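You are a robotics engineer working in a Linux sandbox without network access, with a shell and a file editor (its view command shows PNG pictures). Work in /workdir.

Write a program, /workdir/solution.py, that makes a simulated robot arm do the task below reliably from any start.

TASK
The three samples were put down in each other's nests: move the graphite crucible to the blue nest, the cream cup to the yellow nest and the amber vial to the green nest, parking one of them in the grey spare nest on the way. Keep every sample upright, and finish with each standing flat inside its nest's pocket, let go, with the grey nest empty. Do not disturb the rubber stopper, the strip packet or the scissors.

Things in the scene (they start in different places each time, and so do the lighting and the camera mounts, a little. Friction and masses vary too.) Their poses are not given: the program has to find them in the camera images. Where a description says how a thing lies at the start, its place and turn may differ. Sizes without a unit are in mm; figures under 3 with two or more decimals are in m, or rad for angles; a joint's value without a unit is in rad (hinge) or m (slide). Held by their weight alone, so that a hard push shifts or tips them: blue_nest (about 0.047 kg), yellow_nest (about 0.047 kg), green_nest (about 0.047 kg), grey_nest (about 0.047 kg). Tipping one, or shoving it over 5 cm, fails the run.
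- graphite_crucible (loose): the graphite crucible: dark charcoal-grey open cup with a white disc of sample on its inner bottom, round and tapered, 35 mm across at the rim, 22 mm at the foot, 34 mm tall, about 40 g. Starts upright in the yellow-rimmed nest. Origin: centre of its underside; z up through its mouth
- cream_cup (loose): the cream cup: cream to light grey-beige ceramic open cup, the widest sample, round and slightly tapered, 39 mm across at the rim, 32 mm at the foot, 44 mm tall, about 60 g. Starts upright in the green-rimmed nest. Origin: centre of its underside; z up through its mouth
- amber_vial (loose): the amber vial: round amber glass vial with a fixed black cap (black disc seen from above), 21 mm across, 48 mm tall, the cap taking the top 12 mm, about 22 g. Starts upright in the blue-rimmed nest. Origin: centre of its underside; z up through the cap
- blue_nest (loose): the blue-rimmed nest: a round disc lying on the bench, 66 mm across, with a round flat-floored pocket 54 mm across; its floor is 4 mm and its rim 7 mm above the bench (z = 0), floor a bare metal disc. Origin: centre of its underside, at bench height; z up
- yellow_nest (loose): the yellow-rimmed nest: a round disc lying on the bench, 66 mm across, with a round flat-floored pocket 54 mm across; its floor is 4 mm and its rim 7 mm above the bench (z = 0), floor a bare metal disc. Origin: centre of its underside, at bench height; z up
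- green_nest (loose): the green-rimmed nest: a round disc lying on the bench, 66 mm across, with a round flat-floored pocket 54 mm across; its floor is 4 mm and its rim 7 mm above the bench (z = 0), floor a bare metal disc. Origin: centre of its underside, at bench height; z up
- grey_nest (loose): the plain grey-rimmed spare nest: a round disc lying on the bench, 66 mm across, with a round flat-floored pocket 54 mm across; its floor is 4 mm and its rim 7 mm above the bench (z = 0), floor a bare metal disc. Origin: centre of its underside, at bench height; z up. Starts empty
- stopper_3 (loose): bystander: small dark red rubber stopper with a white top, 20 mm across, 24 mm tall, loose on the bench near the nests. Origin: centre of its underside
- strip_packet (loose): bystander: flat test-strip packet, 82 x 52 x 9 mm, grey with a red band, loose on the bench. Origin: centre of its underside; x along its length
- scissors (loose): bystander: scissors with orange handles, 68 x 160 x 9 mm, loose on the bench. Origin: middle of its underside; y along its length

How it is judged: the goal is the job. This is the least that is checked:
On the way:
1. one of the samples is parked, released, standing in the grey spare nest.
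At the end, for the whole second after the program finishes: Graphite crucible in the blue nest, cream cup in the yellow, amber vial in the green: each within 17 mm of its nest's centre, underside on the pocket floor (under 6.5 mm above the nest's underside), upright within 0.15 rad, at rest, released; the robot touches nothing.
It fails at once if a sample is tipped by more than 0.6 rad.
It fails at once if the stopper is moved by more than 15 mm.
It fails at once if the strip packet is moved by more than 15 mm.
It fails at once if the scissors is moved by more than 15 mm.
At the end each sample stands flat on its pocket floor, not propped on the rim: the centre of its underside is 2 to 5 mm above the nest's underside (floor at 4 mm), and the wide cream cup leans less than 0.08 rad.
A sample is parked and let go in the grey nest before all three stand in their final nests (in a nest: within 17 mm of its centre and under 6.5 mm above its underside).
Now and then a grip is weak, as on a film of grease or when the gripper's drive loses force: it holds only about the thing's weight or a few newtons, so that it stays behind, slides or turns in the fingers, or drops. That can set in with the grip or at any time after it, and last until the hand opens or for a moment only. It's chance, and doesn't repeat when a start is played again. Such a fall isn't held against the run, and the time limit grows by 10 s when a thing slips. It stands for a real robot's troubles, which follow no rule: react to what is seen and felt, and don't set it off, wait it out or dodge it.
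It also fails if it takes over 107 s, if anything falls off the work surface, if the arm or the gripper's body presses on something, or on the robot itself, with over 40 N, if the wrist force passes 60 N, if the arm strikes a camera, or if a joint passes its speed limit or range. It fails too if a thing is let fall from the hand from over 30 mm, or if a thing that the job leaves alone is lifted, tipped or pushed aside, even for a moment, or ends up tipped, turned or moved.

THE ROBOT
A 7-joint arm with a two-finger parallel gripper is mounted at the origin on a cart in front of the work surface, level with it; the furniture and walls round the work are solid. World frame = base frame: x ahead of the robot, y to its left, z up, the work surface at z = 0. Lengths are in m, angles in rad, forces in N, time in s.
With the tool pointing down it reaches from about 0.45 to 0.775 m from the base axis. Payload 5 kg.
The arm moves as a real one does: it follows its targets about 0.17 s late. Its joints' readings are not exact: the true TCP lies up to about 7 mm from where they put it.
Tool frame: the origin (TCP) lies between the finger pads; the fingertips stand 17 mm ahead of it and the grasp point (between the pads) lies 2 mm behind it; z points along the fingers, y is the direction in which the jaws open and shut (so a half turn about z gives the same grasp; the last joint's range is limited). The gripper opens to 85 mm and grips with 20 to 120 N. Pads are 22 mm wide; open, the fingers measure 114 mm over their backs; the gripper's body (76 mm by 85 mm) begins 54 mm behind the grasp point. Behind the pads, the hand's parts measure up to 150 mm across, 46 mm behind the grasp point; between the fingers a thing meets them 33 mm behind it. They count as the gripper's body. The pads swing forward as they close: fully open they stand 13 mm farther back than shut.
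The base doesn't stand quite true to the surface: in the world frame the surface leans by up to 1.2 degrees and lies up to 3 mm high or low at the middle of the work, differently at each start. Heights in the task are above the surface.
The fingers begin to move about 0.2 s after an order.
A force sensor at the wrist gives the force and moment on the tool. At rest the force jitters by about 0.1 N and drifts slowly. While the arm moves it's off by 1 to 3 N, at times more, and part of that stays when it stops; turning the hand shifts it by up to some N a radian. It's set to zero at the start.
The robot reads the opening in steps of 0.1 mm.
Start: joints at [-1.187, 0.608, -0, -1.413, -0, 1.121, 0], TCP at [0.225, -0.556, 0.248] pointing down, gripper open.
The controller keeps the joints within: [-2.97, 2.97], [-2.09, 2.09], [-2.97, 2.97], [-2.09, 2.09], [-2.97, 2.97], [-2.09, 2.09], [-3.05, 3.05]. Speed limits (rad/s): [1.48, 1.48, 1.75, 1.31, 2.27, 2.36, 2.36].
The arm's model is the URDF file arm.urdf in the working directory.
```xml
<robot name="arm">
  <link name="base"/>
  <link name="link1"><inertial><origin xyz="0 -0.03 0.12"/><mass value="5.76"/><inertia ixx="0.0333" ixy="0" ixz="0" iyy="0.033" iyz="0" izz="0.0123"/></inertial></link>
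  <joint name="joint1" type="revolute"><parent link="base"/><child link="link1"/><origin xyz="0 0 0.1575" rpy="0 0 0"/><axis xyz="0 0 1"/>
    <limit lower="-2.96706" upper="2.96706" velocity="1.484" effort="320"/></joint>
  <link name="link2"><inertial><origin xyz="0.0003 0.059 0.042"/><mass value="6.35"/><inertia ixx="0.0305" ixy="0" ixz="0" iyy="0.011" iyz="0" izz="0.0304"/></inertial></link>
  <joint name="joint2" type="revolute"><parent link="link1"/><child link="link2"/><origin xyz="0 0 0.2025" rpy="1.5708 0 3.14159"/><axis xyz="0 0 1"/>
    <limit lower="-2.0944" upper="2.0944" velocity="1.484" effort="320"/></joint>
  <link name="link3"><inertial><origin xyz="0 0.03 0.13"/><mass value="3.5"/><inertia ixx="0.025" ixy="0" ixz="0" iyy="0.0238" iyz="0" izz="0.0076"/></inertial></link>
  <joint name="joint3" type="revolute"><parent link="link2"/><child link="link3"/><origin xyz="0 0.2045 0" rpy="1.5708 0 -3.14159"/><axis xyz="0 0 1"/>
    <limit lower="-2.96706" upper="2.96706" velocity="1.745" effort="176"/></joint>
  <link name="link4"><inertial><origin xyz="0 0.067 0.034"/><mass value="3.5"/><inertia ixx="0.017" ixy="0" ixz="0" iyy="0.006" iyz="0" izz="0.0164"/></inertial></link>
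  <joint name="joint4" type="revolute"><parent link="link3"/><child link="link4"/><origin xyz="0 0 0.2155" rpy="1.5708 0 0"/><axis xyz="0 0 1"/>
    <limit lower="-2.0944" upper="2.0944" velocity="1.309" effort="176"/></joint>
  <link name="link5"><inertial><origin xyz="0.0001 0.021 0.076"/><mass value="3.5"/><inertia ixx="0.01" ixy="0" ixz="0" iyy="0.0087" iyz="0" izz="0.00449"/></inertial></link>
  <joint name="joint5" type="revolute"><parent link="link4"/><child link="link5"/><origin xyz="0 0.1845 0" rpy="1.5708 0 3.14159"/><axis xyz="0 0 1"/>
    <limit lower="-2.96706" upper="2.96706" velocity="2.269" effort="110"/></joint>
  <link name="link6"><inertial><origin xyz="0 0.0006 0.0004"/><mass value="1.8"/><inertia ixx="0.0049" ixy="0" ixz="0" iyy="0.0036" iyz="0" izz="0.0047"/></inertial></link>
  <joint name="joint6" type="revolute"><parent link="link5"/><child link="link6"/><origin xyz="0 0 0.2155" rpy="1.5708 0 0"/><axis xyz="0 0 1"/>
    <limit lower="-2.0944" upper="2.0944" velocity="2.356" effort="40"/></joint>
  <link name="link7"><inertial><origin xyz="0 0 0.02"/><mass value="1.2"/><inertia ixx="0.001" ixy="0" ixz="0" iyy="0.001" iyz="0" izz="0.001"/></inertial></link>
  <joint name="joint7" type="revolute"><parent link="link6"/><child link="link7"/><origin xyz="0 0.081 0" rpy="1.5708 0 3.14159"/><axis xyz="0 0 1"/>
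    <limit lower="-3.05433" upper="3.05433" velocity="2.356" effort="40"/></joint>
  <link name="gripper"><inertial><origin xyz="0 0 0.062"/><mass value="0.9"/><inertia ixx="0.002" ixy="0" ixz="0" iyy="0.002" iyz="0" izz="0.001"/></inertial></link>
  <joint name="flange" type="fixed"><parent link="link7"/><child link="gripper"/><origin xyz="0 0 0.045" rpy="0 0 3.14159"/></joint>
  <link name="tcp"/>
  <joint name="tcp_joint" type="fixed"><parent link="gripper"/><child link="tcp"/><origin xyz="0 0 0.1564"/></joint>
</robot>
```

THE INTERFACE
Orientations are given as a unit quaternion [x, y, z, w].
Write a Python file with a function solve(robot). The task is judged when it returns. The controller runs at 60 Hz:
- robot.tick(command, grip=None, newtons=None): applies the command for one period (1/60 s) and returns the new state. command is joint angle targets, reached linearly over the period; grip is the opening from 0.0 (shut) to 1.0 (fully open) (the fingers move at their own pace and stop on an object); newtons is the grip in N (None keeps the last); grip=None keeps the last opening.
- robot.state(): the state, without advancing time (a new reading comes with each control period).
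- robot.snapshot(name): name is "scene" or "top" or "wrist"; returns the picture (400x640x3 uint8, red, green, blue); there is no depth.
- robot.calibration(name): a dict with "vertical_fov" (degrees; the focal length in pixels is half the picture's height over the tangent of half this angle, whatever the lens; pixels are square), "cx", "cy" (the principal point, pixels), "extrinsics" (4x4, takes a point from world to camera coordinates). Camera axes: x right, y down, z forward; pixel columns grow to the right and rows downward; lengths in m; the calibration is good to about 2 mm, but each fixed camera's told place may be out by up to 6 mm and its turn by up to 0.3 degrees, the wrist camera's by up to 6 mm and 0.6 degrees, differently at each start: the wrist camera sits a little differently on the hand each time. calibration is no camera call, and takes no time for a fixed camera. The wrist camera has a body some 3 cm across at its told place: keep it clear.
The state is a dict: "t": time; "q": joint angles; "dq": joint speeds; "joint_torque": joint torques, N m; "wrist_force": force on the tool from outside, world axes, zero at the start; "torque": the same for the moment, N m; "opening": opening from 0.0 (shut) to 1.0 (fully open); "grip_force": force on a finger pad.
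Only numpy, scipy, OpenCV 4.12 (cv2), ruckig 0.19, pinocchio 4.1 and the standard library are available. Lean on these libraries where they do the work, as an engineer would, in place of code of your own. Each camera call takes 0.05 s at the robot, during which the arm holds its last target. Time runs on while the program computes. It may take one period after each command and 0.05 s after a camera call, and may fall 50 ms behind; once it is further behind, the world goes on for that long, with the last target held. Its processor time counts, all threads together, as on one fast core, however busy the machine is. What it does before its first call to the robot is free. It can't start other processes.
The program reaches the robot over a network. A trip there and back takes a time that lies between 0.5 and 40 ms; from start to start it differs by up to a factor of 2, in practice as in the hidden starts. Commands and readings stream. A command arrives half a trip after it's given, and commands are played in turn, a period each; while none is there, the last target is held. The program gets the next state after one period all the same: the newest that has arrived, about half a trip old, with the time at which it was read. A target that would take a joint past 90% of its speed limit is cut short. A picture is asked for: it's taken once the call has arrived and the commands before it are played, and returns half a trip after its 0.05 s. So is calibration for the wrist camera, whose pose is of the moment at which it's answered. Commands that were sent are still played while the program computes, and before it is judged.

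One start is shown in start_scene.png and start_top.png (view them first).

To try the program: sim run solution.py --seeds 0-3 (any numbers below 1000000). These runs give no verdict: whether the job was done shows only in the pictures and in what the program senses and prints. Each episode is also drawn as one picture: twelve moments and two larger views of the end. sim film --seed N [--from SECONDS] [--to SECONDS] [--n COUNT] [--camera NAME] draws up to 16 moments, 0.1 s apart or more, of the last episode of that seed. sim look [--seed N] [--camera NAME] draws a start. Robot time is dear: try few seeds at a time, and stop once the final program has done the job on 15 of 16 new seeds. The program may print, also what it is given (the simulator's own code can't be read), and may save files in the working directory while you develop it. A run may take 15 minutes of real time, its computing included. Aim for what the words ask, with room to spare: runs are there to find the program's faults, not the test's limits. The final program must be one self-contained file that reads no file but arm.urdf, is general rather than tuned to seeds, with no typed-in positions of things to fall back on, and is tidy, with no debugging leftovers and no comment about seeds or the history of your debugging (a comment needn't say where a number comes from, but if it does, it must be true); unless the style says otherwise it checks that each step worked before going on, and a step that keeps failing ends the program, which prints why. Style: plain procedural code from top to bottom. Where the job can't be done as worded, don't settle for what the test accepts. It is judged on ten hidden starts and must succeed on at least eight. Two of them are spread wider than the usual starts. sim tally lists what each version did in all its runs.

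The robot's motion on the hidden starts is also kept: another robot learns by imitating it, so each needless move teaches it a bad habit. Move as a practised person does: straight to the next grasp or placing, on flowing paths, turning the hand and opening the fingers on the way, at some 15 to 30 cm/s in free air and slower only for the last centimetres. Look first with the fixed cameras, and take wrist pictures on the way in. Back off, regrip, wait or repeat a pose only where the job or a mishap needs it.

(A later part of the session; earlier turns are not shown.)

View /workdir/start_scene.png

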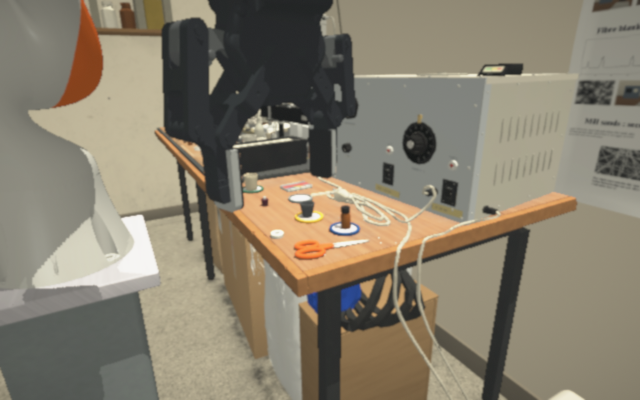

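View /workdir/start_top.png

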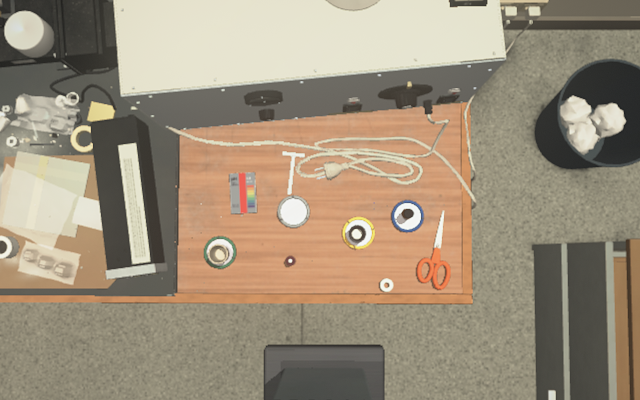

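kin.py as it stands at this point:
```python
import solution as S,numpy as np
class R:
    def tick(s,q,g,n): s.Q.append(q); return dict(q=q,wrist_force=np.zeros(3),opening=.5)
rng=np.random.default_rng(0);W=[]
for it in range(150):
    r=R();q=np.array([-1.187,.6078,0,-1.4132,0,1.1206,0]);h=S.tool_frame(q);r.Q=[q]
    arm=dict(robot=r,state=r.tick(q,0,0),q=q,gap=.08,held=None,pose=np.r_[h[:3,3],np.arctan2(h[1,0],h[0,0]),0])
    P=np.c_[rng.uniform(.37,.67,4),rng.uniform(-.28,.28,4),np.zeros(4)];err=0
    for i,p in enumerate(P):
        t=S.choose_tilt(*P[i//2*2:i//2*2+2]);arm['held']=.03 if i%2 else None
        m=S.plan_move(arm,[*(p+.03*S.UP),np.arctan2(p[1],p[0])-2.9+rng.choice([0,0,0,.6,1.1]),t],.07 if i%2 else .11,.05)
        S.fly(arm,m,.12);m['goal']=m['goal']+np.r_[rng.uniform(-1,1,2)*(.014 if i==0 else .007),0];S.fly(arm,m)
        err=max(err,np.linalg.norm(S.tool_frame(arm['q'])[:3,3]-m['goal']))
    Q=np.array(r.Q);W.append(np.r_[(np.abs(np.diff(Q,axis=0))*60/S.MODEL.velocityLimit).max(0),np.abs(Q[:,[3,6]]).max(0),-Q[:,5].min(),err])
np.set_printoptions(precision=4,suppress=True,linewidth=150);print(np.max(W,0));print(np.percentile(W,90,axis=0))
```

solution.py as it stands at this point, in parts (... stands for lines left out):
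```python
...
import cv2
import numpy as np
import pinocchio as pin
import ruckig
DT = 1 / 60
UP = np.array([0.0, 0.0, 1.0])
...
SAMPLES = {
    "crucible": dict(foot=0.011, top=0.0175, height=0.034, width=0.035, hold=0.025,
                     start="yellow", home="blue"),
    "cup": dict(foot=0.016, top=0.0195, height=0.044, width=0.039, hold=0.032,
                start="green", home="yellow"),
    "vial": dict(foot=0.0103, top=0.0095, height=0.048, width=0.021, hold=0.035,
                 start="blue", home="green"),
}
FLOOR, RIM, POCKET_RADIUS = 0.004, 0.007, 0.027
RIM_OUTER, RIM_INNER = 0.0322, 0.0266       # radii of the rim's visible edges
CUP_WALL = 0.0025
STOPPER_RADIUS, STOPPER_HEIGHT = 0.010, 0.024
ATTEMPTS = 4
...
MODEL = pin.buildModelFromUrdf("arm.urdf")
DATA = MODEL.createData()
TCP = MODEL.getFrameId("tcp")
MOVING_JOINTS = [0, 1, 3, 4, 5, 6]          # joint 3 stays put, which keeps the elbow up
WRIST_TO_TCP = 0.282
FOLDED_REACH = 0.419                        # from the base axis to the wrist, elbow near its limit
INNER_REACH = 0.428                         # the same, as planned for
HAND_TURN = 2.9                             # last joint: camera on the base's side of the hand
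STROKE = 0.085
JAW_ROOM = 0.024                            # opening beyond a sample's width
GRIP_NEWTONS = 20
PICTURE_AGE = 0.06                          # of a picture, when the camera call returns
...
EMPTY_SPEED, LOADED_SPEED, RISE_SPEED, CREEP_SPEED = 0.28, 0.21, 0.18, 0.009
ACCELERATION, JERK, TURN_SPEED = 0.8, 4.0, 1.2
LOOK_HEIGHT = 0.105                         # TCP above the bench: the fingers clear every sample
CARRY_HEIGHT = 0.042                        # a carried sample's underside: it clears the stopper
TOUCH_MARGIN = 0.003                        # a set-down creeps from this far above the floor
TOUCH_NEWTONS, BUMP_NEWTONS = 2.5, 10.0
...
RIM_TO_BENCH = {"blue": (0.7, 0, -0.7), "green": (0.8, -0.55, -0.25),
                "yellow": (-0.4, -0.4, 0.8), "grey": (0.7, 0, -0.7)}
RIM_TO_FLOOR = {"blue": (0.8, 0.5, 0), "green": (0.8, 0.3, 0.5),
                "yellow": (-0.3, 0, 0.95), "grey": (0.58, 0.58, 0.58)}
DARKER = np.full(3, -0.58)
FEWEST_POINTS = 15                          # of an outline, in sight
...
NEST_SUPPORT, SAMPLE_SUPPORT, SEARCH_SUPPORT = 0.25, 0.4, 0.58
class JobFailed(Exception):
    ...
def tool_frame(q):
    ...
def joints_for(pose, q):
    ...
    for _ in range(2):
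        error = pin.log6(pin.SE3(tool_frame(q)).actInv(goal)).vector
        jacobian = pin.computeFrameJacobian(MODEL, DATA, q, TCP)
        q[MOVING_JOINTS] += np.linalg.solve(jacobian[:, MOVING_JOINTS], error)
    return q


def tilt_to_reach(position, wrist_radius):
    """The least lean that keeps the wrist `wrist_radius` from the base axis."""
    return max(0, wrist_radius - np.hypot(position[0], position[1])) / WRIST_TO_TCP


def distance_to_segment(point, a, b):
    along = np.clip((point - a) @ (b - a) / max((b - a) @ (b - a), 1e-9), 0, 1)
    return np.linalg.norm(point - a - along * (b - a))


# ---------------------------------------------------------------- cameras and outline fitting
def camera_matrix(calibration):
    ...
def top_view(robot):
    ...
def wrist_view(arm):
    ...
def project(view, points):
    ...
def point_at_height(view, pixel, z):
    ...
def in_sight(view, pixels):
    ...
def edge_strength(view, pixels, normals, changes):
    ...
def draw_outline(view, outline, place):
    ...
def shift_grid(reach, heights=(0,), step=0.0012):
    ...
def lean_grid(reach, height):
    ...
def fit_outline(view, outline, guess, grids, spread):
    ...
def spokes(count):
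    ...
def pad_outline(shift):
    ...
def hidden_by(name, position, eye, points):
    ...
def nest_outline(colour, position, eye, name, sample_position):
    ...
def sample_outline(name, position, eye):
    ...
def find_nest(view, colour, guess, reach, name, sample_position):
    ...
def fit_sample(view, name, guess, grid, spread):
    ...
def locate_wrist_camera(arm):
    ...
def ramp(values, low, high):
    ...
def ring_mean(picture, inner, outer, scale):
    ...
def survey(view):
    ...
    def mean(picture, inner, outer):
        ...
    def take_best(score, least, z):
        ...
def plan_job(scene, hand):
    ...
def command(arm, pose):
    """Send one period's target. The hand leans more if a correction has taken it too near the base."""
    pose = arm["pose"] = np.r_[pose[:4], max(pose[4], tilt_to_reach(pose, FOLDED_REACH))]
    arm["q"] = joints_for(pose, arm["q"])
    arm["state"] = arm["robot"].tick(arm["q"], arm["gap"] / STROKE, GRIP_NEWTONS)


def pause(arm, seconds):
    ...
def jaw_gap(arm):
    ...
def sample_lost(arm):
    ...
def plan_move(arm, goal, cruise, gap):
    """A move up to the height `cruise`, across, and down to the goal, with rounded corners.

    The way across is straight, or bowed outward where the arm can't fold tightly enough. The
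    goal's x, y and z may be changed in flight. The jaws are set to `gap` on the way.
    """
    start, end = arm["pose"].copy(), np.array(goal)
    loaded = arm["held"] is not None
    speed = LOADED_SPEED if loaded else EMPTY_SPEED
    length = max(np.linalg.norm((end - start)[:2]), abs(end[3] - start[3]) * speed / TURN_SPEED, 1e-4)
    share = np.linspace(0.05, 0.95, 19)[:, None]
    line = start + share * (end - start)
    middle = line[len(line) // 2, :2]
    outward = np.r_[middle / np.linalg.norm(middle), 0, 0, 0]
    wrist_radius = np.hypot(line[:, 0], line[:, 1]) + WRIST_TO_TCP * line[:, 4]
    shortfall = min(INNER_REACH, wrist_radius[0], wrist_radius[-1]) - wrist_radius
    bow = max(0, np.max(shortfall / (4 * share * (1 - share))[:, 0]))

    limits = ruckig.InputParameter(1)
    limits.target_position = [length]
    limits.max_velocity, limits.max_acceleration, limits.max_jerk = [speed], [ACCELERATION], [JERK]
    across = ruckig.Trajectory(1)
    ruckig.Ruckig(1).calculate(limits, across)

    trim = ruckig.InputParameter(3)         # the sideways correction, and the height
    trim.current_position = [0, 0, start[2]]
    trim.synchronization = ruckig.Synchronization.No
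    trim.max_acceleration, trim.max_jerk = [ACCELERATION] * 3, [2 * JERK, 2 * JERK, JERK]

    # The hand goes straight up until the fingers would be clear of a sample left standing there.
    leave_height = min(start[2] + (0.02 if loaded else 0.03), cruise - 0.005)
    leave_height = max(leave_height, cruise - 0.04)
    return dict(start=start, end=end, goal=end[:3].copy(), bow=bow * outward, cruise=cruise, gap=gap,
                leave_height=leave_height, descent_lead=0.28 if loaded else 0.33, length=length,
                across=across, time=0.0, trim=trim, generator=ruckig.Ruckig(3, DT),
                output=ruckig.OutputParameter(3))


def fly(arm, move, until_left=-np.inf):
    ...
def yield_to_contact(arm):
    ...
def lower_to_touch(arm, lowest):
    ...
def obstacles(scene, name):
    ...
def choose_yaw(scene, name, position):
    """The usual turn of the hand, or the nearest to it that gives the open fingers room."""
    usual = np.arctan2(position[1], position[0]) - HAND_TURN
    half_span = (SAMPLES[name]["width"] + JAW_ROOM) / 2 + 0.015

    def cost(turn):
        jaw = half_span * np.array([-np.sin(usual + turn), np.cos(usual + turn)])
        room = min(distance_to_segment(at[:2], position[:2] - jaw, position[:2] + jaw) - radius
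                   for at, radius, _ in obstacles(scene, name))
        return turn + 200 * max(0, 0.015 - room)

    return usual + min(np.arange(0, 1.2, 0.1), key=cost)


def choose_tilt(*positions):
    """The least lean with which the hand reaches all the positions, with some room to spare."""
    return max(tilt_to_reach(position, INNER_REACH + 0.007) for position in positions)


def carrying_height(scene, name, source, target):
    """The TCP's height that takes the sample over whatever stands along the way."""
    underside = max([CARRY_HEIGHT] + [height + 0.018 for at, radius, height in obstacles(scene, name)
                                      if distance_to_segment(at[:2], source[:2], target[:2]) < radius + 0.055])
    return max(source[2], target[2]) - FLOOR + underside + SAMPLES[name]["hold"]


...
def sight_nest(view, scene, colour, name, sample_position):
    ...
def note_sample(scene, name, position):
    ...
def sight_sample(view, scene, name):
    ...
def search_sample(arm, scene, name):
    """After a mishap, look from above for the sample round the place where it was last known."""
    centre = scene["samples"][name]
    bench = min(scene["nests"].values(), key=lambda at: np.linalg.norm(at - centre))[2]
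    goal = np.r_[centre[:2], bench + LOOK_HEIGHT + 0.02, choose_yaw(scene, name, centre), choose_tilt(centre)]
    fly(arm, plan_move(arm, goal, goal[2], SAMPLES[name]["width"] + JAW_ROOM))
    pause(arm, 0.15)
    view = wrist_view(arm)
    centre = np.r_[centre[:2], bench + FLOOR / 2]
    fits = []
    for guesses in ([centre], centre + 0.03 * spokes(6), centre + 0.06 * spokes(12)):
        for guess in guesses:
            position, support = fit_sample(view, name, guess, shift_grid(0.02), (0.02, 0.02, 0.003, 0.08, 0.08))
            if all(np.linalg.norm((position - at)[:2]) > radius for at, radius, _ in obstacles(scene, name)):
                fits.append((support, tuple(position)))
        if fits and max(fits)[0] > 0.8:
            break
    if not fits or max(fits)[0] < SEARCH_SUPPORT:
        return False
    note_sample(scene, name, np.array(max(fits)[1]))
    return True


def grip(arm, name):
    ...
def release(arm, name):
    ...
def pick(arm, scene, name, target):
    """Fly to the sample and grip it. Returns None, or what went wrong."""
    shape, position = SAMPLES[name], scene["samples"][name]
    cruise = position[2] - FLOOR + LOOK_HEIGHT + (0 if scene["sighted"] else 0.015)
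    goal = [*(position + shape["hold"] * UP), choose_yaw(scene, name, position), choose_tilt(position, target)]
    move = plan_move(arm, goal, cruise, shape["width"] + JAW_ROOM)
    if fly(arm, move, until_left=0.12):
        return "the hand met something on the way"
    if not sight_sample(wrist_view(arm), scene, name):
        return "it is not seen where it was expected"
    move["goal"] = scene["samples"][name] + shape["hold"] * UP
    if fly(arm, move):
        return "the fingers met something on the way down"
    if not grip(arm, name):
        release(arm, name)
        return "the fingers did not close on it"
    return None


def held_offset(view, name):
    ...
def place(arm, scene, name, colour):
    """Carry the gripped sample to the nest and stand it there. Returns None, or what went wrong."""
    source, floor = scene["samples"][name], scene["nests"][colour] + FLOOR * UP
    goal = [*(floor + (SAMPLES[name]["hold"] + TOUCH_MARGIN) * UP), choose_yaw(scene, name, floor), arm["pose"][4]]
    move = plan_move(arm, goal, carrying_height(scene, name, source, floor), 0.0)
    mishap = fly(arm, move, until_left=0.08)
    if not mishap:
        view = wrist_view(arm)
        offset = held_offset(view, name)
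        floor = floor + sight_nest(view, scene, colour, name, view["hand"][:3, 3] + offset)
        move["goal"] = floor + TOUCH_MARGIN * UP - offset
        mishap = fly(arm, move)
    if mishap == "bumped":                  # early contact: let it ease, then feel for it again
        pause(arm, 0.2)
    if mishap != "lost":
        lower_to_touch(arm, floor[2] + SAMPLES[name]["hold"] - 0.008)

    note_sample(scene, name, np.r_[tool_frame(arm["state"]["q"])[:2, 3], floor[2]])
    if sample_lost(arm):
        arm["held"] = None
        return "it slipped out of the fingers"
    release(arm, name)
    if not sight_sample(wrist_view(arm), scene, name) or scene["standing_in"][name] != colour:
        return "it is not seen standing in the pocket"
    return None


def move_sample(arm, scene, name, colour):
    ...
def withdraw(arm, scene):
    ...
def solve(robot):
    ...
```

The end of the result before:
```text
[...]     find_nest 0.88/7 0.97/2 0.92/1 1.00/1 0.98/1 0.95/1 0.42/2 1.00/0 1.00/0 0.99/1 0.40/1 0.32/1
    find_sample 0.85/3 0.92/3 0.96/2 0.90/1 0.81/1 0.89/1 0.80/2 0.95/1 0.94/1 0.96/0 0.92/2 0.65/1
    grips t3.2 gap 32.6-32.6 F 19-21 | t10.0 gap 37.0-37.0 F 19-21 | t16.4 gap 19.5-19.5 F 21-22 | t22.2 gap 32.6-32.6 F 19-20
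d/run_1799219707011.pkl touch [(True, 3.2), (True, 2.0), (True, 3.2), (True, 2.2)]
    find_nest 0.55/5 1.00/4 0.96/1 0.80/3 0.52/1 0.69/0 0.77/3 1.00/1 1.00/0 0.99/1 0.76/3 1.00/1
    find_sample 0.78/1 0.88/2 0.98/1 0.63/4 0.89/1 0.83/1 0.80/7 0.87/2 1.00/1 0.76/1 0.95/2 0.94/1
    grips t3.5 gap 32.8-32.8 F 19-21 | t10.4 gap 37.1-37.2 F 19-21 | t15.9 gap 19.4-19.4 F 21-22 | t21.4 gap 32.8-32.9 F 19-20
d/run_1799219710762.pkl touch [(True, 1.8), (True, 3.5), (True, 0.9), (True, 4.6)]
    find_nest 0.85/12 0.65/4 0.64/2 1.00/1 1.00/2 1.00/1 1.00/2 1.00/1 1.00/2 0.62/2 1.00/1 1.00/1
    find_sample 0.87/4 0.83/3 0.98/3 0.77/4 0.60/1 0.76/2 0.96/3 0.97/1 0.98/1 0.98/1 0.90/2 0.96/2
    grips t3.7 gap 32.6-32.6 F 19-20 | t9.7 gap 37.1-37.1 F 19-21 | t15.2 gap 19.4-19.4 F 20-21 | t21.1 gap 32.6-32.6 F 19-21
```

```bash
cd /workdir; python - <<'E'
s=open('solution.py').read()
def rep(a,b,new):
    global s
    i=s.index(a);j=s.index(b,i) if b else len(s);s=s[:i]+new+s[j:]
def sub(a,b):
    global s
    assert a in s,a
    s=s.replace(a,b)
rep("def tilt_to_reach","def distance_to_seg",'''def tilt_to_reach(position, yaw, wrist_radius):
    """The least lean that keeps the wrist `wrist_radius` from the base axis."""
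    outward = max(0.5, -np.cos(yaw - np.arctan2(position[1], position[0])))
    return max(0, wrist_radius - np.hypot(position[0], position[1])) / (WRIST_TO_TCP * outward)


''')
sub("tilt_to_reach(pose, FOLDED","tilt_to_reach(pose, pose[3], FOLDED")
sub("    wrist_radius = np.hypot(line[:, 0], line[:, 1]) + WRIST_TO_TCP * line[:, 4]\n","    wrist = line[:, :2] - WRIST_TO_TCP * line[:, 4:] * np.c_[np.cos(line[:, 3]), np.sin(line[:, 3])]\n    wrist_radius = np.linalg.norm(wrist, axis=1)\n")
sub("np.arange(0, 1.2, 0.1)","np.linspace(0, 0.6, 7)")
rep("def choose_tilt","def carrying_height",'''def choose_tilt(scene, name, *positions):
    """The least lean with which the hand reaches all the positions, with some room to spare.

    A sample is gripped and set down with the same lean, which keeps it upright.
    """
    return max(tilt_to_reach(at, choose_yaw(scene, name, at), INNER_REACH + 0.005) for at in positions)


''')
sub("choose_yaw(scene, name, centre), choose_tilt(centre)]","\n                 choose_yaw(scene, name, centre), choose_tilt(scene, name, centre)]")
sub("0.02, \n","0.02,\n")
sub(" choose_yaw(scene, name, position), choose_tilt(position, target)]","\n            choose_yaw(scene, name, position), choose_tilt(scene, name, position, target)]")
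sub('["hold"] - 0.008)','["hold"] - 0.006)')
open('solution.py','w').write(s)
k=open('kin.py').read()
k=k.replace(";err=0",";err=0;Y=np.arctan2(P[:,1],P[:,0])-2.9+rng.choice([0,0,.3,.6],4)").replace("S.choose_tilt(*P[i//2*2:i//2*2+2])","max(S.tilt_to_reach(P[j],Y[j],.433) for j in(i//2*2,i//2*2+1))").replace("np.arctan2(p[1],p[0])-2.9+rng.choice([0,0,0,.6,1.1])","Y[i]").replace("range(150)","range(300)")
open('kin.py','w').write(k)
E
python kin.py; cat solution.py; awk 'length>115' solution.py
```

```text
[ 0.7307  0.4505  0.      1.0143  0.3501  0.3629  0.9331  2.1003  3.0069 -0.3974  0.    ]
[ 0.4792  0.3155  0.      0.6334  0.1049  0.2057  0.7203  2.0492  2.9709 -0.4232  0.    ]
"""Move three samples into their own nests, parking one in the spare nest on the way.

The top camera gives the layout. The wrist camera, located on the hand from its view of the
finger pads, corrects each approach on the way in. Each set-down ends by touch.

A hand pose is (x, y, z, yaw, tilt): the TCP, the turn about the vertical, and the lean about
the jaws' axis. A thing's position is the centre of its underside.
"""
import cv2
import numpy as np
import pinocchio as pin
import ruckig

DT = 1 / 60
UP = np.array([0.0, 0.0, 1.0])

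# The job. "hold" is the TCP's height above the underside of the gripped sample.
SAMPLES = {
    "crucible": dict(foot=0.011, top=0.0175, height=0.034, width=0.035, hold=0.025,
                     start="yellow", home="blue"),
    "cup": dict(foot=0.016, top=0.0195, height=0.044, width=0.039, hold=0.032,
                start="green", home="yellow"),
    "vial": dict(foot=0.0103, top=0.0095, height=0.048, width=0.021, hold=0.035,
                 start="blue", home="green"),
}
FLOOR, RIM, POCKET_RADIUS = 0.004, 0.007, 0.027
RIM_OUTER, RIM_INNER = 0.0322, 0.0266       # radii of the rim's visible edges
CUP_WALL = 0.0025
STOPPER_RADIUS, STOPPER_HEIGHT = 0.010, 0.024
ATTEMPTS = 4

# The arm and the hand.
MODEL = pin.buildModelFromUrdf("arm.urdf")
DATA = MODEL.createData()
TCP = MODEL.getFrameId("tcp")
MOVING_JOINTS = [0, 1, 3, 4, 5, 6]          # joint 3 stays put, which keeps the elbow up
WRIST_TO_TCP = 0.282
FOLDED_REACH = 0.419                        # from the base axis to the wrist, elbow near its limit
INNER_REACH = 0.428                         # the same, as planned for
HAND_TURN = 2.9                             # last joint: camera on the base's side of the hand
STROKE = 0.085
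JAW_ROOM = 0.024                            # opening beyond a sample's width
GRIP_NEWTONS = 20
PICTURE_AGE = 0.06                          # of a picture, when the camera call returns

# Motion.
EMPTY_SPEED, LOADED_SPEED, RISE_SPEED, CREEP_SPEED = 0.28, 0.21, 0.18, 0.009
ACCELERATION, JERK, TURN_SPEED = 0.8, 4.0, 1.2
LOOK_HEIGHT = 0.105                         # TCP above the bench: the fingers clear every sample
CARRY_HEIGHT = 0.042                        # a carried sample's underside: it clears the stopper
TOUCH_MARGIN = 0.003                        # a set-down creeps from this far above the floor
TOUCH_NEWTONS, BUMP_NEWTONS = 2.5, 10.0

# Direction in log RGB in which the colour changes from a nest's rim to the bench and to its floor.
RIM_TO_BENCH = {"blue": (0.7, 0, -0.7), "green": (0.8, -0.55, -0.25),
                "yellow": (-0.4, -0.4, 0.8), "grey": (0.7, 0, -0.7)}
RIM_TO_FLOOR = {"blue": (0.8, 0.5, 0), "green": (0.8, 0.3, 0.5),
                "yellow": (-0.3, 0, 0.95), "grey": (0.58, 0.58, 0.58)}
DARKER = np.full(3, -0.58)
FEWEST_POINTS = 15                          # of an outline, in sight

# The share of an outline that must lie on edges: where the thing is expected, and in a search.
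NEST_SUPPORT, SAMPLE_SUPPORT, SEARCH_SUPPORT = 0.25, 0.4, 0.58


class JobFailed(Exception):
    """A step could not be done; the message says why."""


# ---------------------------------------------------------------- kinematics

def tool_frame(q):
    pin.framesForwardKinematics(MODEL, DATA, np.asarray(q))
    return DATA.oMf[TCP].homogeneous.copy()


def joints_for(pose, q):
    """Joint angles for a hand pose, by Newton steps from the nearby angles q."""
    goal = pin.SE3(pin.rpy.rpyToMatrix(np.pi, -pose[4], pose[3]), pose[:3].copy())
    q = q.copy()
    for _ in range(2):
        error = pin.log6(pin.SE3(tool_frame(q)).actInv(goal)).vector
        jacobian = pin.computeFrameJacobian(MODEL, DATA, q, TCP)
        q[MOVING_JOINTS] += np.linalg.solve(jacobian[:, MOVING_JOINTS], error)
    return q


def tilt_to_reach(position, yaw, wrist_radius):
    """The least lean that keeps the wrist `wrist_radius` from the base axis."""
    outward = max(0.5, -np.cos(yaw - np.arctan2(position[1], position[0])))
    return max(0, wrist_radius - np.hypot(position[0], position[1])) / (WRIST_TO_TCP * outward)


def distance_to_segment(point, a, b):
    along = np.clip((point - a) @ (b - a) / max((b - a) @ (b - a), 1e-9), 0, 1)
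    return np.linalg.norm(point - a - along * (b - a))


# ---------------------------------------------------------------- cameras and outline fitting

def camera_matrix(calibration):
    focal = 200 / np.tan(np.radians(calibration["vertical_fov"]) / 2)
    return np.array([[focal, 0, calibration["cx"]], [0, focal, calibration["cy"]], [0, 0, 1]])


def top_view(robot):
    calibration = robot.calibration("top")
    return dict(image=robot.snapshot("top"), matrix=camera_matrix(calibration),
                pose=np.linalg.inv(calibration["extrinsics"]), hand=None)


def wrist_view(arm):
    """A wrist picture, with the camera's pose at the moment it was taken."""
    before = arm["robot"].state()
    image = arm["robot"].snapshot("wrist")
    after = arm["state"] = arm["robot"].state()
    share = 1 - PICTURE_AGE / max(after["t"] - before["t"], PICTURE_AGE)
    hand = tool_frame(before["q"] + share * (after["q"] - before["q"]))
    return dict(image=image, matrix=arm["matrix"], pose=hand @ arm["mount"], hand=hand,
                gap=before["opening"] * STROKE)


def project(view, points):
    rays = (points - view["pose"][:3, 3]) @ view["pose"][:3, :3] @ view["matrix"].T
    return rays[..., :2] / rays[..., 2:]


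def point_at_height(view, pixel, z):
    eye = view["pose"][:3, 3]
    ray = view["pose"][:3, :3] @ np.linalg.solve(view["matrix"], [*pixel, 1])
    return eye + ray * (z - eye[2]) / ray[2]


def in_sight(view, pixels):
    """Which pixels lie in the picture and not behind the fingers."""
    u, v = pixels.T
    inside = (u > 3) & (u < 636) & (v > 3) & (v < 396)
    if view["hand"] is None:
        return inside
    half, reach = view["gap"] / 2, 0.018 - 0.013 * (view["gap"] / STROKE) ** 2
    tips = np.array([[0.011, -half, reach, 1], [0.011, half, reach, 1]]) @ view["hand"].T
    left, right = project(view, tips[:, :3])
    return inside & ((v < left[1]) | ((u > left[0]) & (u < right[0])))


def edge_strength(view, pixels, normals, changes):
    """Log-colour contrast across each pixel, and the brightness there.

    Row i of pixels is tested across normals[i], for the colour change changes[i] (any, if zero).
    """
    ahead, behind = (
        cv2.remap(view["image"], (pixels + side * normals[:, None]).astype(np.float32), None,
                  cv2.INTER_LINEAR, borderMode=cv2.BORDER_REPLICATE).astype(np.float32) + 8
        for side in (1.5, -1.5))
    contrast = np.log(ahead / behind)
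    ones = np.ones(3, np.float32)
    expected = np.maximum(contrast @ changes[:, :, None].astype(np.float32), 0)[..., 0]
    strength = np.where(changes.any(1)[:, None], expected, np.sqrt(contrast ** 2 @ ones))
    return strength, np.sqrt(ahead * behind) @ ones


def draw_outline(view, outline, place):
    """An outline's visible pixels, their normals, their colour changes and their motion with place.

    A place is (x, y, z, lean along x, lean along y).
    """
    points, tangents, changes = outline(place[:3])
    lever = (points[:, 2:] - place[2])
    points = points + lever * [place[3], place[4], 0]
    pixels = project(view, points)
    along = project(view, points + 1e-4 * tangents) - pixels
    normals = np.c_[along[:, 1], -along[:, 0]] / np.linalg.norm(along, axis=1)[:, None]
    motion = np.stack([project(view, points + 1e-4 * axis) - pixels for axis in np.eye(3)], -1) / 1e-4
    motion = np.concatenate([motion, motion[..., :2] * lever[..., None]], -1)
    keep = in_sight(view, pixels)
    return pixels[keep], normals[keep], changes[keep], motion[keep]


def shift_grid(reach, heights=(0,), step=0.0012):
    """Changes of place that cover `reach` sideways, at each of the heights."""
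    line = step * np.arange(-int(reach / step), int(reach / step) + 1)
    shifts = np.stack(np.meshgrid(line, line, heights, 0, 0), -1).reshape(-1, 5)
    return shifts[np.hypot(shifts[:, 0], shifts[:, 1]) <= reach]


def lean_grid(reach, height):
    """Changes of place that move the foot and the top of a thing, each by up to `reach`."""
    shifts = shift_grid(reach, step=reach / 3)[:, :2]
    foot, top = np.repeat(shifts, len(shifts), axis=0), np.tile(shifts, (len(shifts), 1))
    return np.c_[foot, np.zeros(len(foot)), (top - foot) / height]


def fit_outline(view, outline, guess, grids, spread):
    """Lay an outline on the picture's edges: a search over each grid, then robust least squares.

    `spread` is the standard deviation of each part of the place about the guessed position.
    Returns the place and the share of the outline that lies on edges.
    """
    place = guess = np.r_[guess, 0, 0]
    prior = np.diag(1 / np.square(spread))
    for shifts in grids:
        pixels, normals, changes, motion = draw_outline(view, outline, place)
        if len(pixels) < FEWEST_POINTS:
            return guess, 0.0
        strength, _ = edge_strength(view, pixels[:, None] + shifts @ motion.transpose(0, 2, 1), normals, changes)
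        oddness = np.square(place + shifts - guess) @ np.diag(prior)
        place = place + shifts[((strength / (strength + 0.2)).mean(0) - 0.004 * oddness).argmax()]

    offsets = np.linspace(-2.5, 2.5, 21)
    for _ in range(2):
        pixels, normals, changes, motion = draw_outline(view, outline, place)
        if len(pixels) < FEWEST_POINTS:
            return guess, 0.0
        strength, light = edge_strength(view, pixels[:, None] + offsets[:, None] * normals[:, None],
                                        normals, changes)
        peak = (strength * light).argmax(1)
        miss, strength = offsets[peak], strength[np.arange(len(peak)), peak]
        on_edge = (np.abs(miss) < offsets[-1]) & (strength > 0.07)
        trust = on_edge * strength / (strength + 0.2) / 4
        slope = np.einsum("ni,nij->nj", normals, motion)
        step = np.zeros(5)
        for _ in range(4):
            weighted = slope.T * trust / (1 + (miss - slope @ step) ** 2)
            step = np.linalg.solve(weighted @ slope + prior, weighted @ miss + prior @ (guess - place))
        place = place + step
    return place, np.mean(on_edge & (np.abs(miss - slope @ step) < 1.3))


# An outline is (points, tangents, colour change across the edge from its right to its left).

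def spokes(count):
    angles = np.linspace(0, 2 * np.pi, count, endpoint=False)
    return np.c_[np.cos(angles), np.sin(angles), np.zeros(count)]


def pad_outline(shift):
    """The edges of the two fully open pads, in the tool frame."""
    points, tangents = [], []
    share = np.linspace(0.2, 0.8, 8)[:, None]
    for side in (1, -1):
        corners = np.array([[10, 49, 4], [10, 43, 4], [-10, 43, 4], [-10, 43, -18]]) * [1, side, 1] / 1000
        corners = corners[::side]
        for a, b in zip(corners, corners[1:]):
            points.append(a + share * (b - a))
            tangents.append(np.tile((b - a) / np.linalg.norm(b - a), (len(share), 1)))
    points = np.vstack(points)
    return points + shift, np.vstack(tangents), np.tile(DARKER, (len(points), 1))


def hidden_by(name, position, eye, points):
    """Which of the points a sample hides from the eye."""
    shape = SAMPLES[name]
    hidden = np.zeros(len(points), bool)
    for share in np.linspace(0, 1, 5):
        centre = position + share * shape["height"] * UP
        crossing = eye + (points - eye) * ((centre[2] - eye[2]) / (points[:, 2] - eye[2]))[:, None]
        radius = shape["foot"] + share * (shape["top"] - shape["foot"])
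        hidden |= np.linalg.norm(crossing - centre, axis=1) < radius + 0.001
    return hidden


def nest_outline(colour, position, eye, name, sample_position):
    """The rim's outer and inner edges, less what the named sample hides."""
    out = spokes(48)
    toward = out @ (eye - position)
    outer = position + RIM_OUTER * out + np.where(toward > RIM_OUTER, 0.003, RIM)[:, None] * UP
    inner = position + RIM_INNER * out + np.where(toward > RIM_INNER, RIM, FLOOR)[:, None] * UP
    points = np.vstack([outer, inner])
    tangents = np.tile(np.cross(UP, out), (2, 1))
    changes = np.repeat([np.negative(RIM_TO_BENCH[colour]), RIM_TO_FLOOR[colour]], len(out), axis=0)
    keep = ~hidden_by(name, sample_position, eye, points)
    return points[keep], tangents[keep], changes[keep]


def sample_outline(name, position, eye):
    """An upright sample's silhouette: the far side of its top, the near side of its foot, its flanks."""
    foot, top, height = (SAMPLES[name][key] for key in ("foot", "top", "height"))
    out = spokes(40)
    sight = eye - position
    taper = (top - foot) / height
    cone_radius = foot + taper * sight[2]
    near = out @ sight > cone_radius
    points = [position + np.where(near[:, None], foot * out, top * out + height * UP)]
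    tangents = [np.cross(UP, out)]
    distance = np.hypot(sight[0], sight[1])
    if abs(cone_radius) < 0.9 * distance:
        share = np.linspace(0.1, 0.9, 7)[:, None]
        for side in (1, -1):
            angle = np.arctan2(sight[1], sight[0]) + side * np.arccos(cone_radius / distance)
            flank = np.array([np.cos(angle), np.sin(angle), 0])
            points.append(position + foot * flank + share * height * (taper * flank + UP))
            tangents.append(np.tile(side * (taper * flank + UP), (len(share), 1)))
    changes = [np.tile(np.zeros(3) if name == "cup" else DARKER, (sum(map(len, points)), 1))]
    if name == "cup":
        # The cup may be lighter or darker than what is behind it, but its lip is lighter than its inside.
        points.append(position + (top - CUP_WALL) * out + height * UP)
        tangents.append(np.cross(UP, out))
        changes.append(np.tile(DARKER, (len(out), 1)))
    return np.vstack(points), np.vstack(tangents), np.vstack(changes)


def find_nest(view, colour, guess, reach, name, sample_position):
    """The nest's position within reach of the guess, or None. The named sample may hide part of it."""
    eye = view["pose"][:3, 3]
    place, support = fit_outline(view, lambda at: nest_outline(colour, at, eye, name, sample_position), guess,
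                                 [shift_grid(reach, (-reach / 4, 0, reach / 4))],
                                 (reach / 2, reach / 2, reach / 4, 1e-4, 1e-4))
    return place[:3] if support > NEST_SUPPORT else None


def fit_sample(view, name, guess, grid, spread):
    """The sample's position near the guess, taken below its middle, and how well it fits there."""
    eye, height = view["pose"][:3, 3], SAMPLES[name]["height"]
    place, support = fit_outline(view, lambda at: sample_outline(name, at, eye), guess,
                                 [grid, lean_grid(0.003, height)], spread)
    return place[:3] + height / 2 * np.r_[place[3:], 0], support
< truncated lines 319-421 >
...return arm["state"]["opening"] * STROKE


def sample_lost(arm):
    return arm["held"] is not None and jaw_gap(arm) < arm["held"] - 0.005


def plan_move(arm, goal, cruise, gap):
    """A move up to the height `cruise`, across, and down to the goal, with rounded corners.

    The way across is straight, or bowed outward where the arm can't fold tightly enough. The
    goal's x, y and z may be changed in flight. The jaws are set to `gap` on the way.
    """
    start, end = arm["pose"].copy(), np.array(goal)
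    loaded = arm["held"] is not None
    speed = LOADED_SPEED if loaded else EMPTY_SPEED
    length = max(np.linalg.norm((end - start)[:2]), abs(end[3] - start[3]) * speed / TURN_SPEED, 1e-4)
    share = np.linspace(0.05, 0.95, 19)[:, None]
    line = start + share * (end - start)
    middle = line[len(line) // 2, :2]
    outward = np.r_[middle / np.linalg.norm(middle), 0, 0, 0]
    wrist = line[:, :2] - WRIST_TO_TCP * line[:, 4:] * np.c_[np.cos(line[:, 3]), np.sin(line[:, 3])]
    wrist_radius = np.linalg.norm(wrist, axis=1)
    shortfall = min(INNER_REACH, wrist_radius[0], wrist_radius[-1]) - wrist_radius
    bow = max(0, np.max(shortfall / (4 * share * (1 - share))[:, 0]))

    limits = ruckig.InputParameter(1)
    limits.target_position = [length]
    limits.max_velocity, limits.max_acceleration, limits.max_jerk = [speed], [ACCELERATION], [JERK]
    across = ruckig.Trajectory(1)
    ruckig.Ruckig(1).calculate(limits, across)

    trim = ruckig.InputParameter(3)         # the sideways correction, and the height
    trim.current_position = [0, 0, start[2]]
    trim.synchronization = ruckig.Synchronization.No
    trim.max_acceleration, trim.max_jerk = [ACCELERATION] * 3, [2 * JERK, 2 * JERK, JERK]

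    # The hand goes straight up until the fingers would be clear of a sample left standing there.
    leave_height = min(start[2] + (0.02 if loaded else 0.03), cruise - 0.005)
    leave_height = max(leave_height, cruise - 0.04)
    return dict(start=start, end=end, goal=end[:3].copy(), bow=bow * outward, cruise=cruise, gap=gap,
                leave_height=leave_height, descent_lead=0.28 if loaded else 0.33, length=length,
                across=across, time=0.0, trim=trim, generator=ruckig.Ruckig(3, DT),
                output=ruckig.OutputParameter(3))


def fly(arm, move, until_left=-np.inf):
    """Play a move to its end, or until its way across has `until_left` seconds to go.

    Returns None, or the mishap that interrupted it: "lost" or "bumped".
    """
    trim, duration = move["trim"], move["across"].duration
    glide_speed = (move["start"][2] - move["cruise"]) / duration
    forces = [arm["state"]["wrist_force"]]
    while duration - move["time"] > until_left:
        if move["time"] > 0 or arm["pose"][2] > move["leave_height"]:
            move["time"] += DT
        if arm["pose"][2] > move["cruise"] - 0.01:
            arm["gap"] = move["gap"]
        correction = move["goal"][:2] - move["end"][:2]
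        descending = move["time"] > max(0, duration - move["descent_lead"])
        if not descending:
            z = move["cruise"]
        elif np.linalg.norm(correction - trim.current_position[:2]) > 0.005:
            z = max(move["goal"][2], move["cruise"] - 0.025)
        else:
            z = move["goal"][2]
        trim.target_position = [*correction, z]
        trim.max_velocity = [0.1, 0.1, glide_speed if glide_speed > 0.01 and not descending else RISE_SPEED]
        result = move["generator"].update(trim, move["output"])
        move["output"].pass_to_input(trim)

        share = move["across"].at_time(min(move["time"], duration))[0][0] / move["length"]
        pose = move["start"] + share * (move["end"] - move["start"]) + 4 * share * (1 - share) * move["bow"]
        pose[:2] += trim.current_position[:2]
        pose[2] = trim.current_position[2]
        command(arm, pose)

        forces.append(arm["state"]["wrist_force"])
        if sample_lost(arm):
            return "lost"
        if descending and forces[-1][2] - min(force[2] for force in forces[-10:]) > BUMP_NEWTONS:
            yield_to_contact(arm)
            return "bumped"
        if move["time"] >= duration and result == ruckig.Result.Finished:
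            break
    return None


def yield_to_contact(arm):
    """Take the target back up to where the hand is, so that it stops pressing."""
    command(arm, np.r_[arm["pose"][:2], tool_frame(arm["state"]["q"])[2, 3] + 0.0005, arm["pose"][3:]])


def lower_to_touch(arm, lowest):
    """Creep down until the wrist feels the load rest, the load is lost, or the TCP is at `lowest`."""
    forces = [arm["state"]["wrist_force"][2]]
    while arm["pose"][2] > lowest:
        command(arm, arm["pose"] - [0, 0, CREEP_SPEED * DT, 0, 0])
        forces.append(arm["state"]["wrist_force"][2])
        if forces[-1] - min(forces[-15:]) > TOUCH_NEWTONS:
            yield_to_contact(arm)
            return
        if sample_lost(arm):
            return


def obstacles(scene, name):
    """(position, radius, height) of the tall things other than the named sample."""
    things = [(position, SAMPLES[other]["width"] / 2, FLOOR + SAMPLES[other]["height"])
              for other, position in scene["samples"].items() if other != name]
    if scene["stopper"] is not None:
        things.append((scene["stopper"], STOPPER_RADIUS, STOPPER_HEIGHT))
    return things


def choose_yaw(scene, name, position):
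    """The usual turn of the hand, or the nearest to it that gives the open fingers room."""
    usual = np.arctan2(position[1], position[0]) - HAND_TURN
    half_span = (SAMPLES[name]["width"] + JAW_ROOM) / 2 + 0.015

    def cost(turn):
        jaw = half_span * np.array([-np.sin(usual + turn), np.cos(usual + turn)])
        room = min(distance_to_segment(at[:2], position[:2] - jaw, position[:2] + jaw) - radius
                   for at, radius, _ in obstacles(scene, name))
        return turn + 200 * max(0, 0.015 - room)

    return usual + min(np.linspace(0, 0.6, 7), key=cost)


def choose_tilt(scene, name, *positions):
    """The least lean with which the hand reaches all the positions, with some room to spare.

    A sample is gripped and set down with the same lean, which keeps it upright.
    """
    return max(tilt_to_reach(at, choose_yaw(scene, name, at), INNER_REACH + 0.005) for at in positions)


def carrying_height(scene, name, source, target):
    """The TCP's height that takes the sample over whatever stands along the way."""
    underside = max([CARRY_HEIGHT] + [height + 0.018 for at, radius, height in obstacles(scene, name)
                                      if distance_to_segment(at[:2], source[:2], target[:2]) < radius + 0.055])
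    return max(source[2], target[2]) - FLOOR + underside + SAMPLES[name]["hold"]


# ---------------------------------------------------------------- the steps of the job

def sight_nest(view, scene, colour, name, sample_position):
    """Update a nest's position from a wrist picture. Returns the shift, which is zero if unseen."""
    reach = 0.008 if colour in scene["sighted"] else 0.014 if scene["sighted"] else 0.024
    found = find_nest(view, colour, scene["nests"][colour], reach, name, sample_position)
    if found is None:
        return np.zeros(3)
    shift = found - scene["nests"][colour]
    if not scene["sighted"]:                # the top camera's error is much the same all over the bench
        scene["nests"] = {key: at + shift for key, at in scene["nests"].items()}
        scene["samples"] = {key: at if key == name else at + shift for key, at in scene["samples"].items()}
        if scene["stopper"] is not None:
            scene["stopper"] = scene["stopper"] + shift
    scene["nests"][colour] = found
    scene["sighted"].add(colour)
    return shift


def note_sample(scene, name, position):
    """Record where a sample stands, and in which nest's pocket, if any."""
    play = POCKET_RADIUS - SAMPLES[name]["foot"] - 0.002
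    inside = [colour for colour, at in scene["nests"].items() if np.linalg.norm((position - at)[:2]) < play]
    scene["samples"][name] = position
    scene["standing_in"][name] = inside[0] if inside else None


def sight_sample(view, scene, name):
    """Update a sample's position, and its nest's, from a wrist picture. True if it was seen upright."""
    guess, colour = scene["samples"][name], scene["standing_in"][name]
    if colour:
        guess = guess + sight_nest(view, scene, colour, name, guess)
    reach = 0.012 if scene["sighted"] else 0.024
    position, support = fit_sample(view, name, guess, shift_grid(reach), (reach / 2, reach / 2, 0.001, 0.03, 0.03))
    if support < SAMPLE_SUPPORT:
        return False
    note_sample(scene, name, position)
    return True


def search_sample(arm, scene, name):
    """After a mishap, look from above for the sample round the place where it was last known."""
    centre = scene["samples"][name]
    bench = min(scene["nests"].values(), key=lambda at: np.linalg.norm(at - centre))[2]
    goal = np.r_[centre[:2], bench + LOOK_HEIGHT + 0.02,
                 choose_yaw(scene, name, centre), choose_tilt(scene, name, centre)]
    fly(arm, plan_move(arm, goal, goal[2], SAMPLES[name]["width"] + JAW_ROOM))
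    pause(arm, 0.15)
    view = wrist_view(arm)
    centre = np.r_[centre[:2], bench + FLOOR / 2]
    fits = []
    for guesses in ([centre], centre + 0.03 * spokes(6), centre + 0.06 * spokes(12)):
        for guess in guesses:
            position, support = fit_sample(view, name, guess, shift_grid(0.02), (0.02, 0.02, 0.003, 0.08, 0.08))
            if all(np.linalg.norm((position - at)[:2]) > radius for at, radius, _ in obstacles(scene, name)):
                fits.append((support, tuple(position)))
        if fits and max(fits)[0] > 0.8:
            break
    if not fits or max(fits)[0] < SEARCH_SUPPORT:
        return False
    note_sample(scene, name, np.array(max(fits)[1]))
    return True


def grip(arm, name):
    """Shut the fingers. True if they have stopped at the sample's width."""
    arm["gap"] = 0.0
    gaps = []
    for tick in range(75):
        pause(arm, DT)
        gaps.append(jaw_gap(arm))
        if tick > 20 and gaps[-4] - gaps[-1] < 0.0003 and gaps[-1] < gaps[0] - 0.005:
            break
    if abs(jaw_gap(arm) - SAMPLES[name]["width"]) > 0.006:
        return False
    arm["held"] = jaw_gap(arm)
    return True


def release(arm, name):
    arm["held"] = None
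    arm["gap"] = SAMPLES[name]["width"] + JAW_ROOM
    for _ in range(90):
        pause(arm, DT)
        if jaw_gap(arm) > arm["gap"] - 0.008:
            return
    raise JobFailed("the fingers do not open")


def pick(arm, scene, name, target):
    """Fly to the sample and grip it. Returns None, or what went wrong."""
    shape, position = SAMPLES[name], scene["samples"][name]
    cruise = position[2] - FLOOR + LOOK_HEIGHT + (0 if scene["sighted"] else 0.015)
    goal = [*(position + shape["hold"] * UP),
            choose_yaw(scene, name, position), choose_tilt(scene, name, position, target)]
    move = plan_move(arm, goal, cruise, shape["width"] + JAW_ROOM)
    if fly(arm, move, until_left=0.12):
        return "the hand met something on the way"
    if not sight_sample(wrist_view(arm), scene, name):
        return "it is not seen where it was expected"
    move["goal"] = scene["samples"][name] + shape["hold"] * UP
    if fly(arm, move):
        return "the fingers met something on the way down"
    if not grip(arm, name):
        release(arm, name)
        return "the fingers did not close on it"
    return None


def held_offset(view, name):
    """From the TCP to the gripped sample's underside, allowing for a slide in the fingers."""
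    tcp, hold = view["hand"][:3, 3], SAMPLES[name]["hold"]
    slides = shift_grid(0.003, np.arange(0.002, -0.028, -0.001))
    position, support = fit_sample(view, name, tcp - hold * UP, slides, (0.0015, 0.0015, 0.01, 0.03, 0.03))
    if support < SEARCH_SUPPORT:            # it no longer hangs true: allow for a long slide
        return -(hold + 0.012) * UP
    return position - tcp if tcp[2] - position[2] > hold + 0.002 else -hold * UP


def place(arm, scene, name, colour):
    """Carry the gripped sample to the nest and stand it there. Returns None, or what went wrong."""
    source, floor = scene["samples"][name], scene["nests"][colour] + FLOOR * UP
    goal = [*(floor + (SAMPLES[name]["hold"] + TOUCH_MARGIN) * UP), choose_yaw(scene, name, floor), arm["pose"][4]]
    move = plan_move(arm, goal, carrying_height(scene, name, source, floor), 0.0)
    mishap = fly(arm, move, until_left=0.08)
    if not mishap:
        view = wrist_view(arm)
        offset = held_offset(view, name)
        floor = floor + sight_nest(view, scene, colour, name, view["hand"][:3, 3] + offset)
        move["goal"] = floor + TOUCH_MARGIN * UP - offset
        mishap = fly(arm, move)
    if mishap == "bumped":                  # early contact: let it ease, then feel for it again
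        pause(arm, 0.2)
    if mishap != "lost":
        lower_to_touch(arm, floor[2] + SAMPLES[name]["hold"] - 0.006)

    note_sample(scene, name, np.r_[tool_frame(arm["state"]["q"])[:2, 3], floor[2]])
    if sample_lost(arm):
        arm["held"] = None
        return "it slipped out of the fingers"
    release(arm, name)
    if not sight_sample(wrist_view(arm), scene, name) or scene["standing_in"][name] != colour:
        return "it is not seen standing in the pocket"
    return None


def move_sample(arm, scene, name, colour):
    for _ in range(ATTEMPTS):
        trouble = pick(arm, scene, name, scene["nests"][colour]) or place(arm, scene, name, colour)
        if trouble:
            print(f"{name}: {trouble}")
            if not search_sample(arm, scene, name):
                raise JobFailed(f"the {name} is not found standing upright; it may have fallen over")
        if scene["standing_in"][name] == colour:
            print(f"{name} stands in the {colour} nest")
            return
    raise JobFailed(f"the {name} could not be put in the {colour} nest in {ATTEMPTS} attempts")


def withdraw(arm, scene):
    """Raise the fingers clear of the last sample."""
    goal = arm["pose"].copy()
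    goal[2] = max(goal[2], max(at[2] for at in scene["nests"].values()) + LOOK_HEIGHT)
    fly(arm, plan_move(arm, goal, goal[2], arm["gap"]))


def solve(robot):
    state = robot.state()
    q = np.array(state["q"])
    hand = tool_frame(q)
    wrist = robot.calibration("wrist")
    arm = dict(robot=robot, state=state, q=q, gap=STROKE, held=None,
               pose=np.r_[hand[:3, 3], np.arctan2(hand[1, 0], hand[0, 0]), 0.0],
               matrix=camera_matrix(wrist), mount=np.linalg.inv(wrist["extrinsics"] @ hand))
    try:
        scene = survey(top_view(robot))
        locate_wrist_camera(arm)
        for name, colour in plan_job(scene, arm["pose"]):
            move_sample(arm, scene, name, colour)
        withdraw(arm, scene)
        print("done")
    except JobFailed as reason:
        print(f"stopped: {reason}")
```

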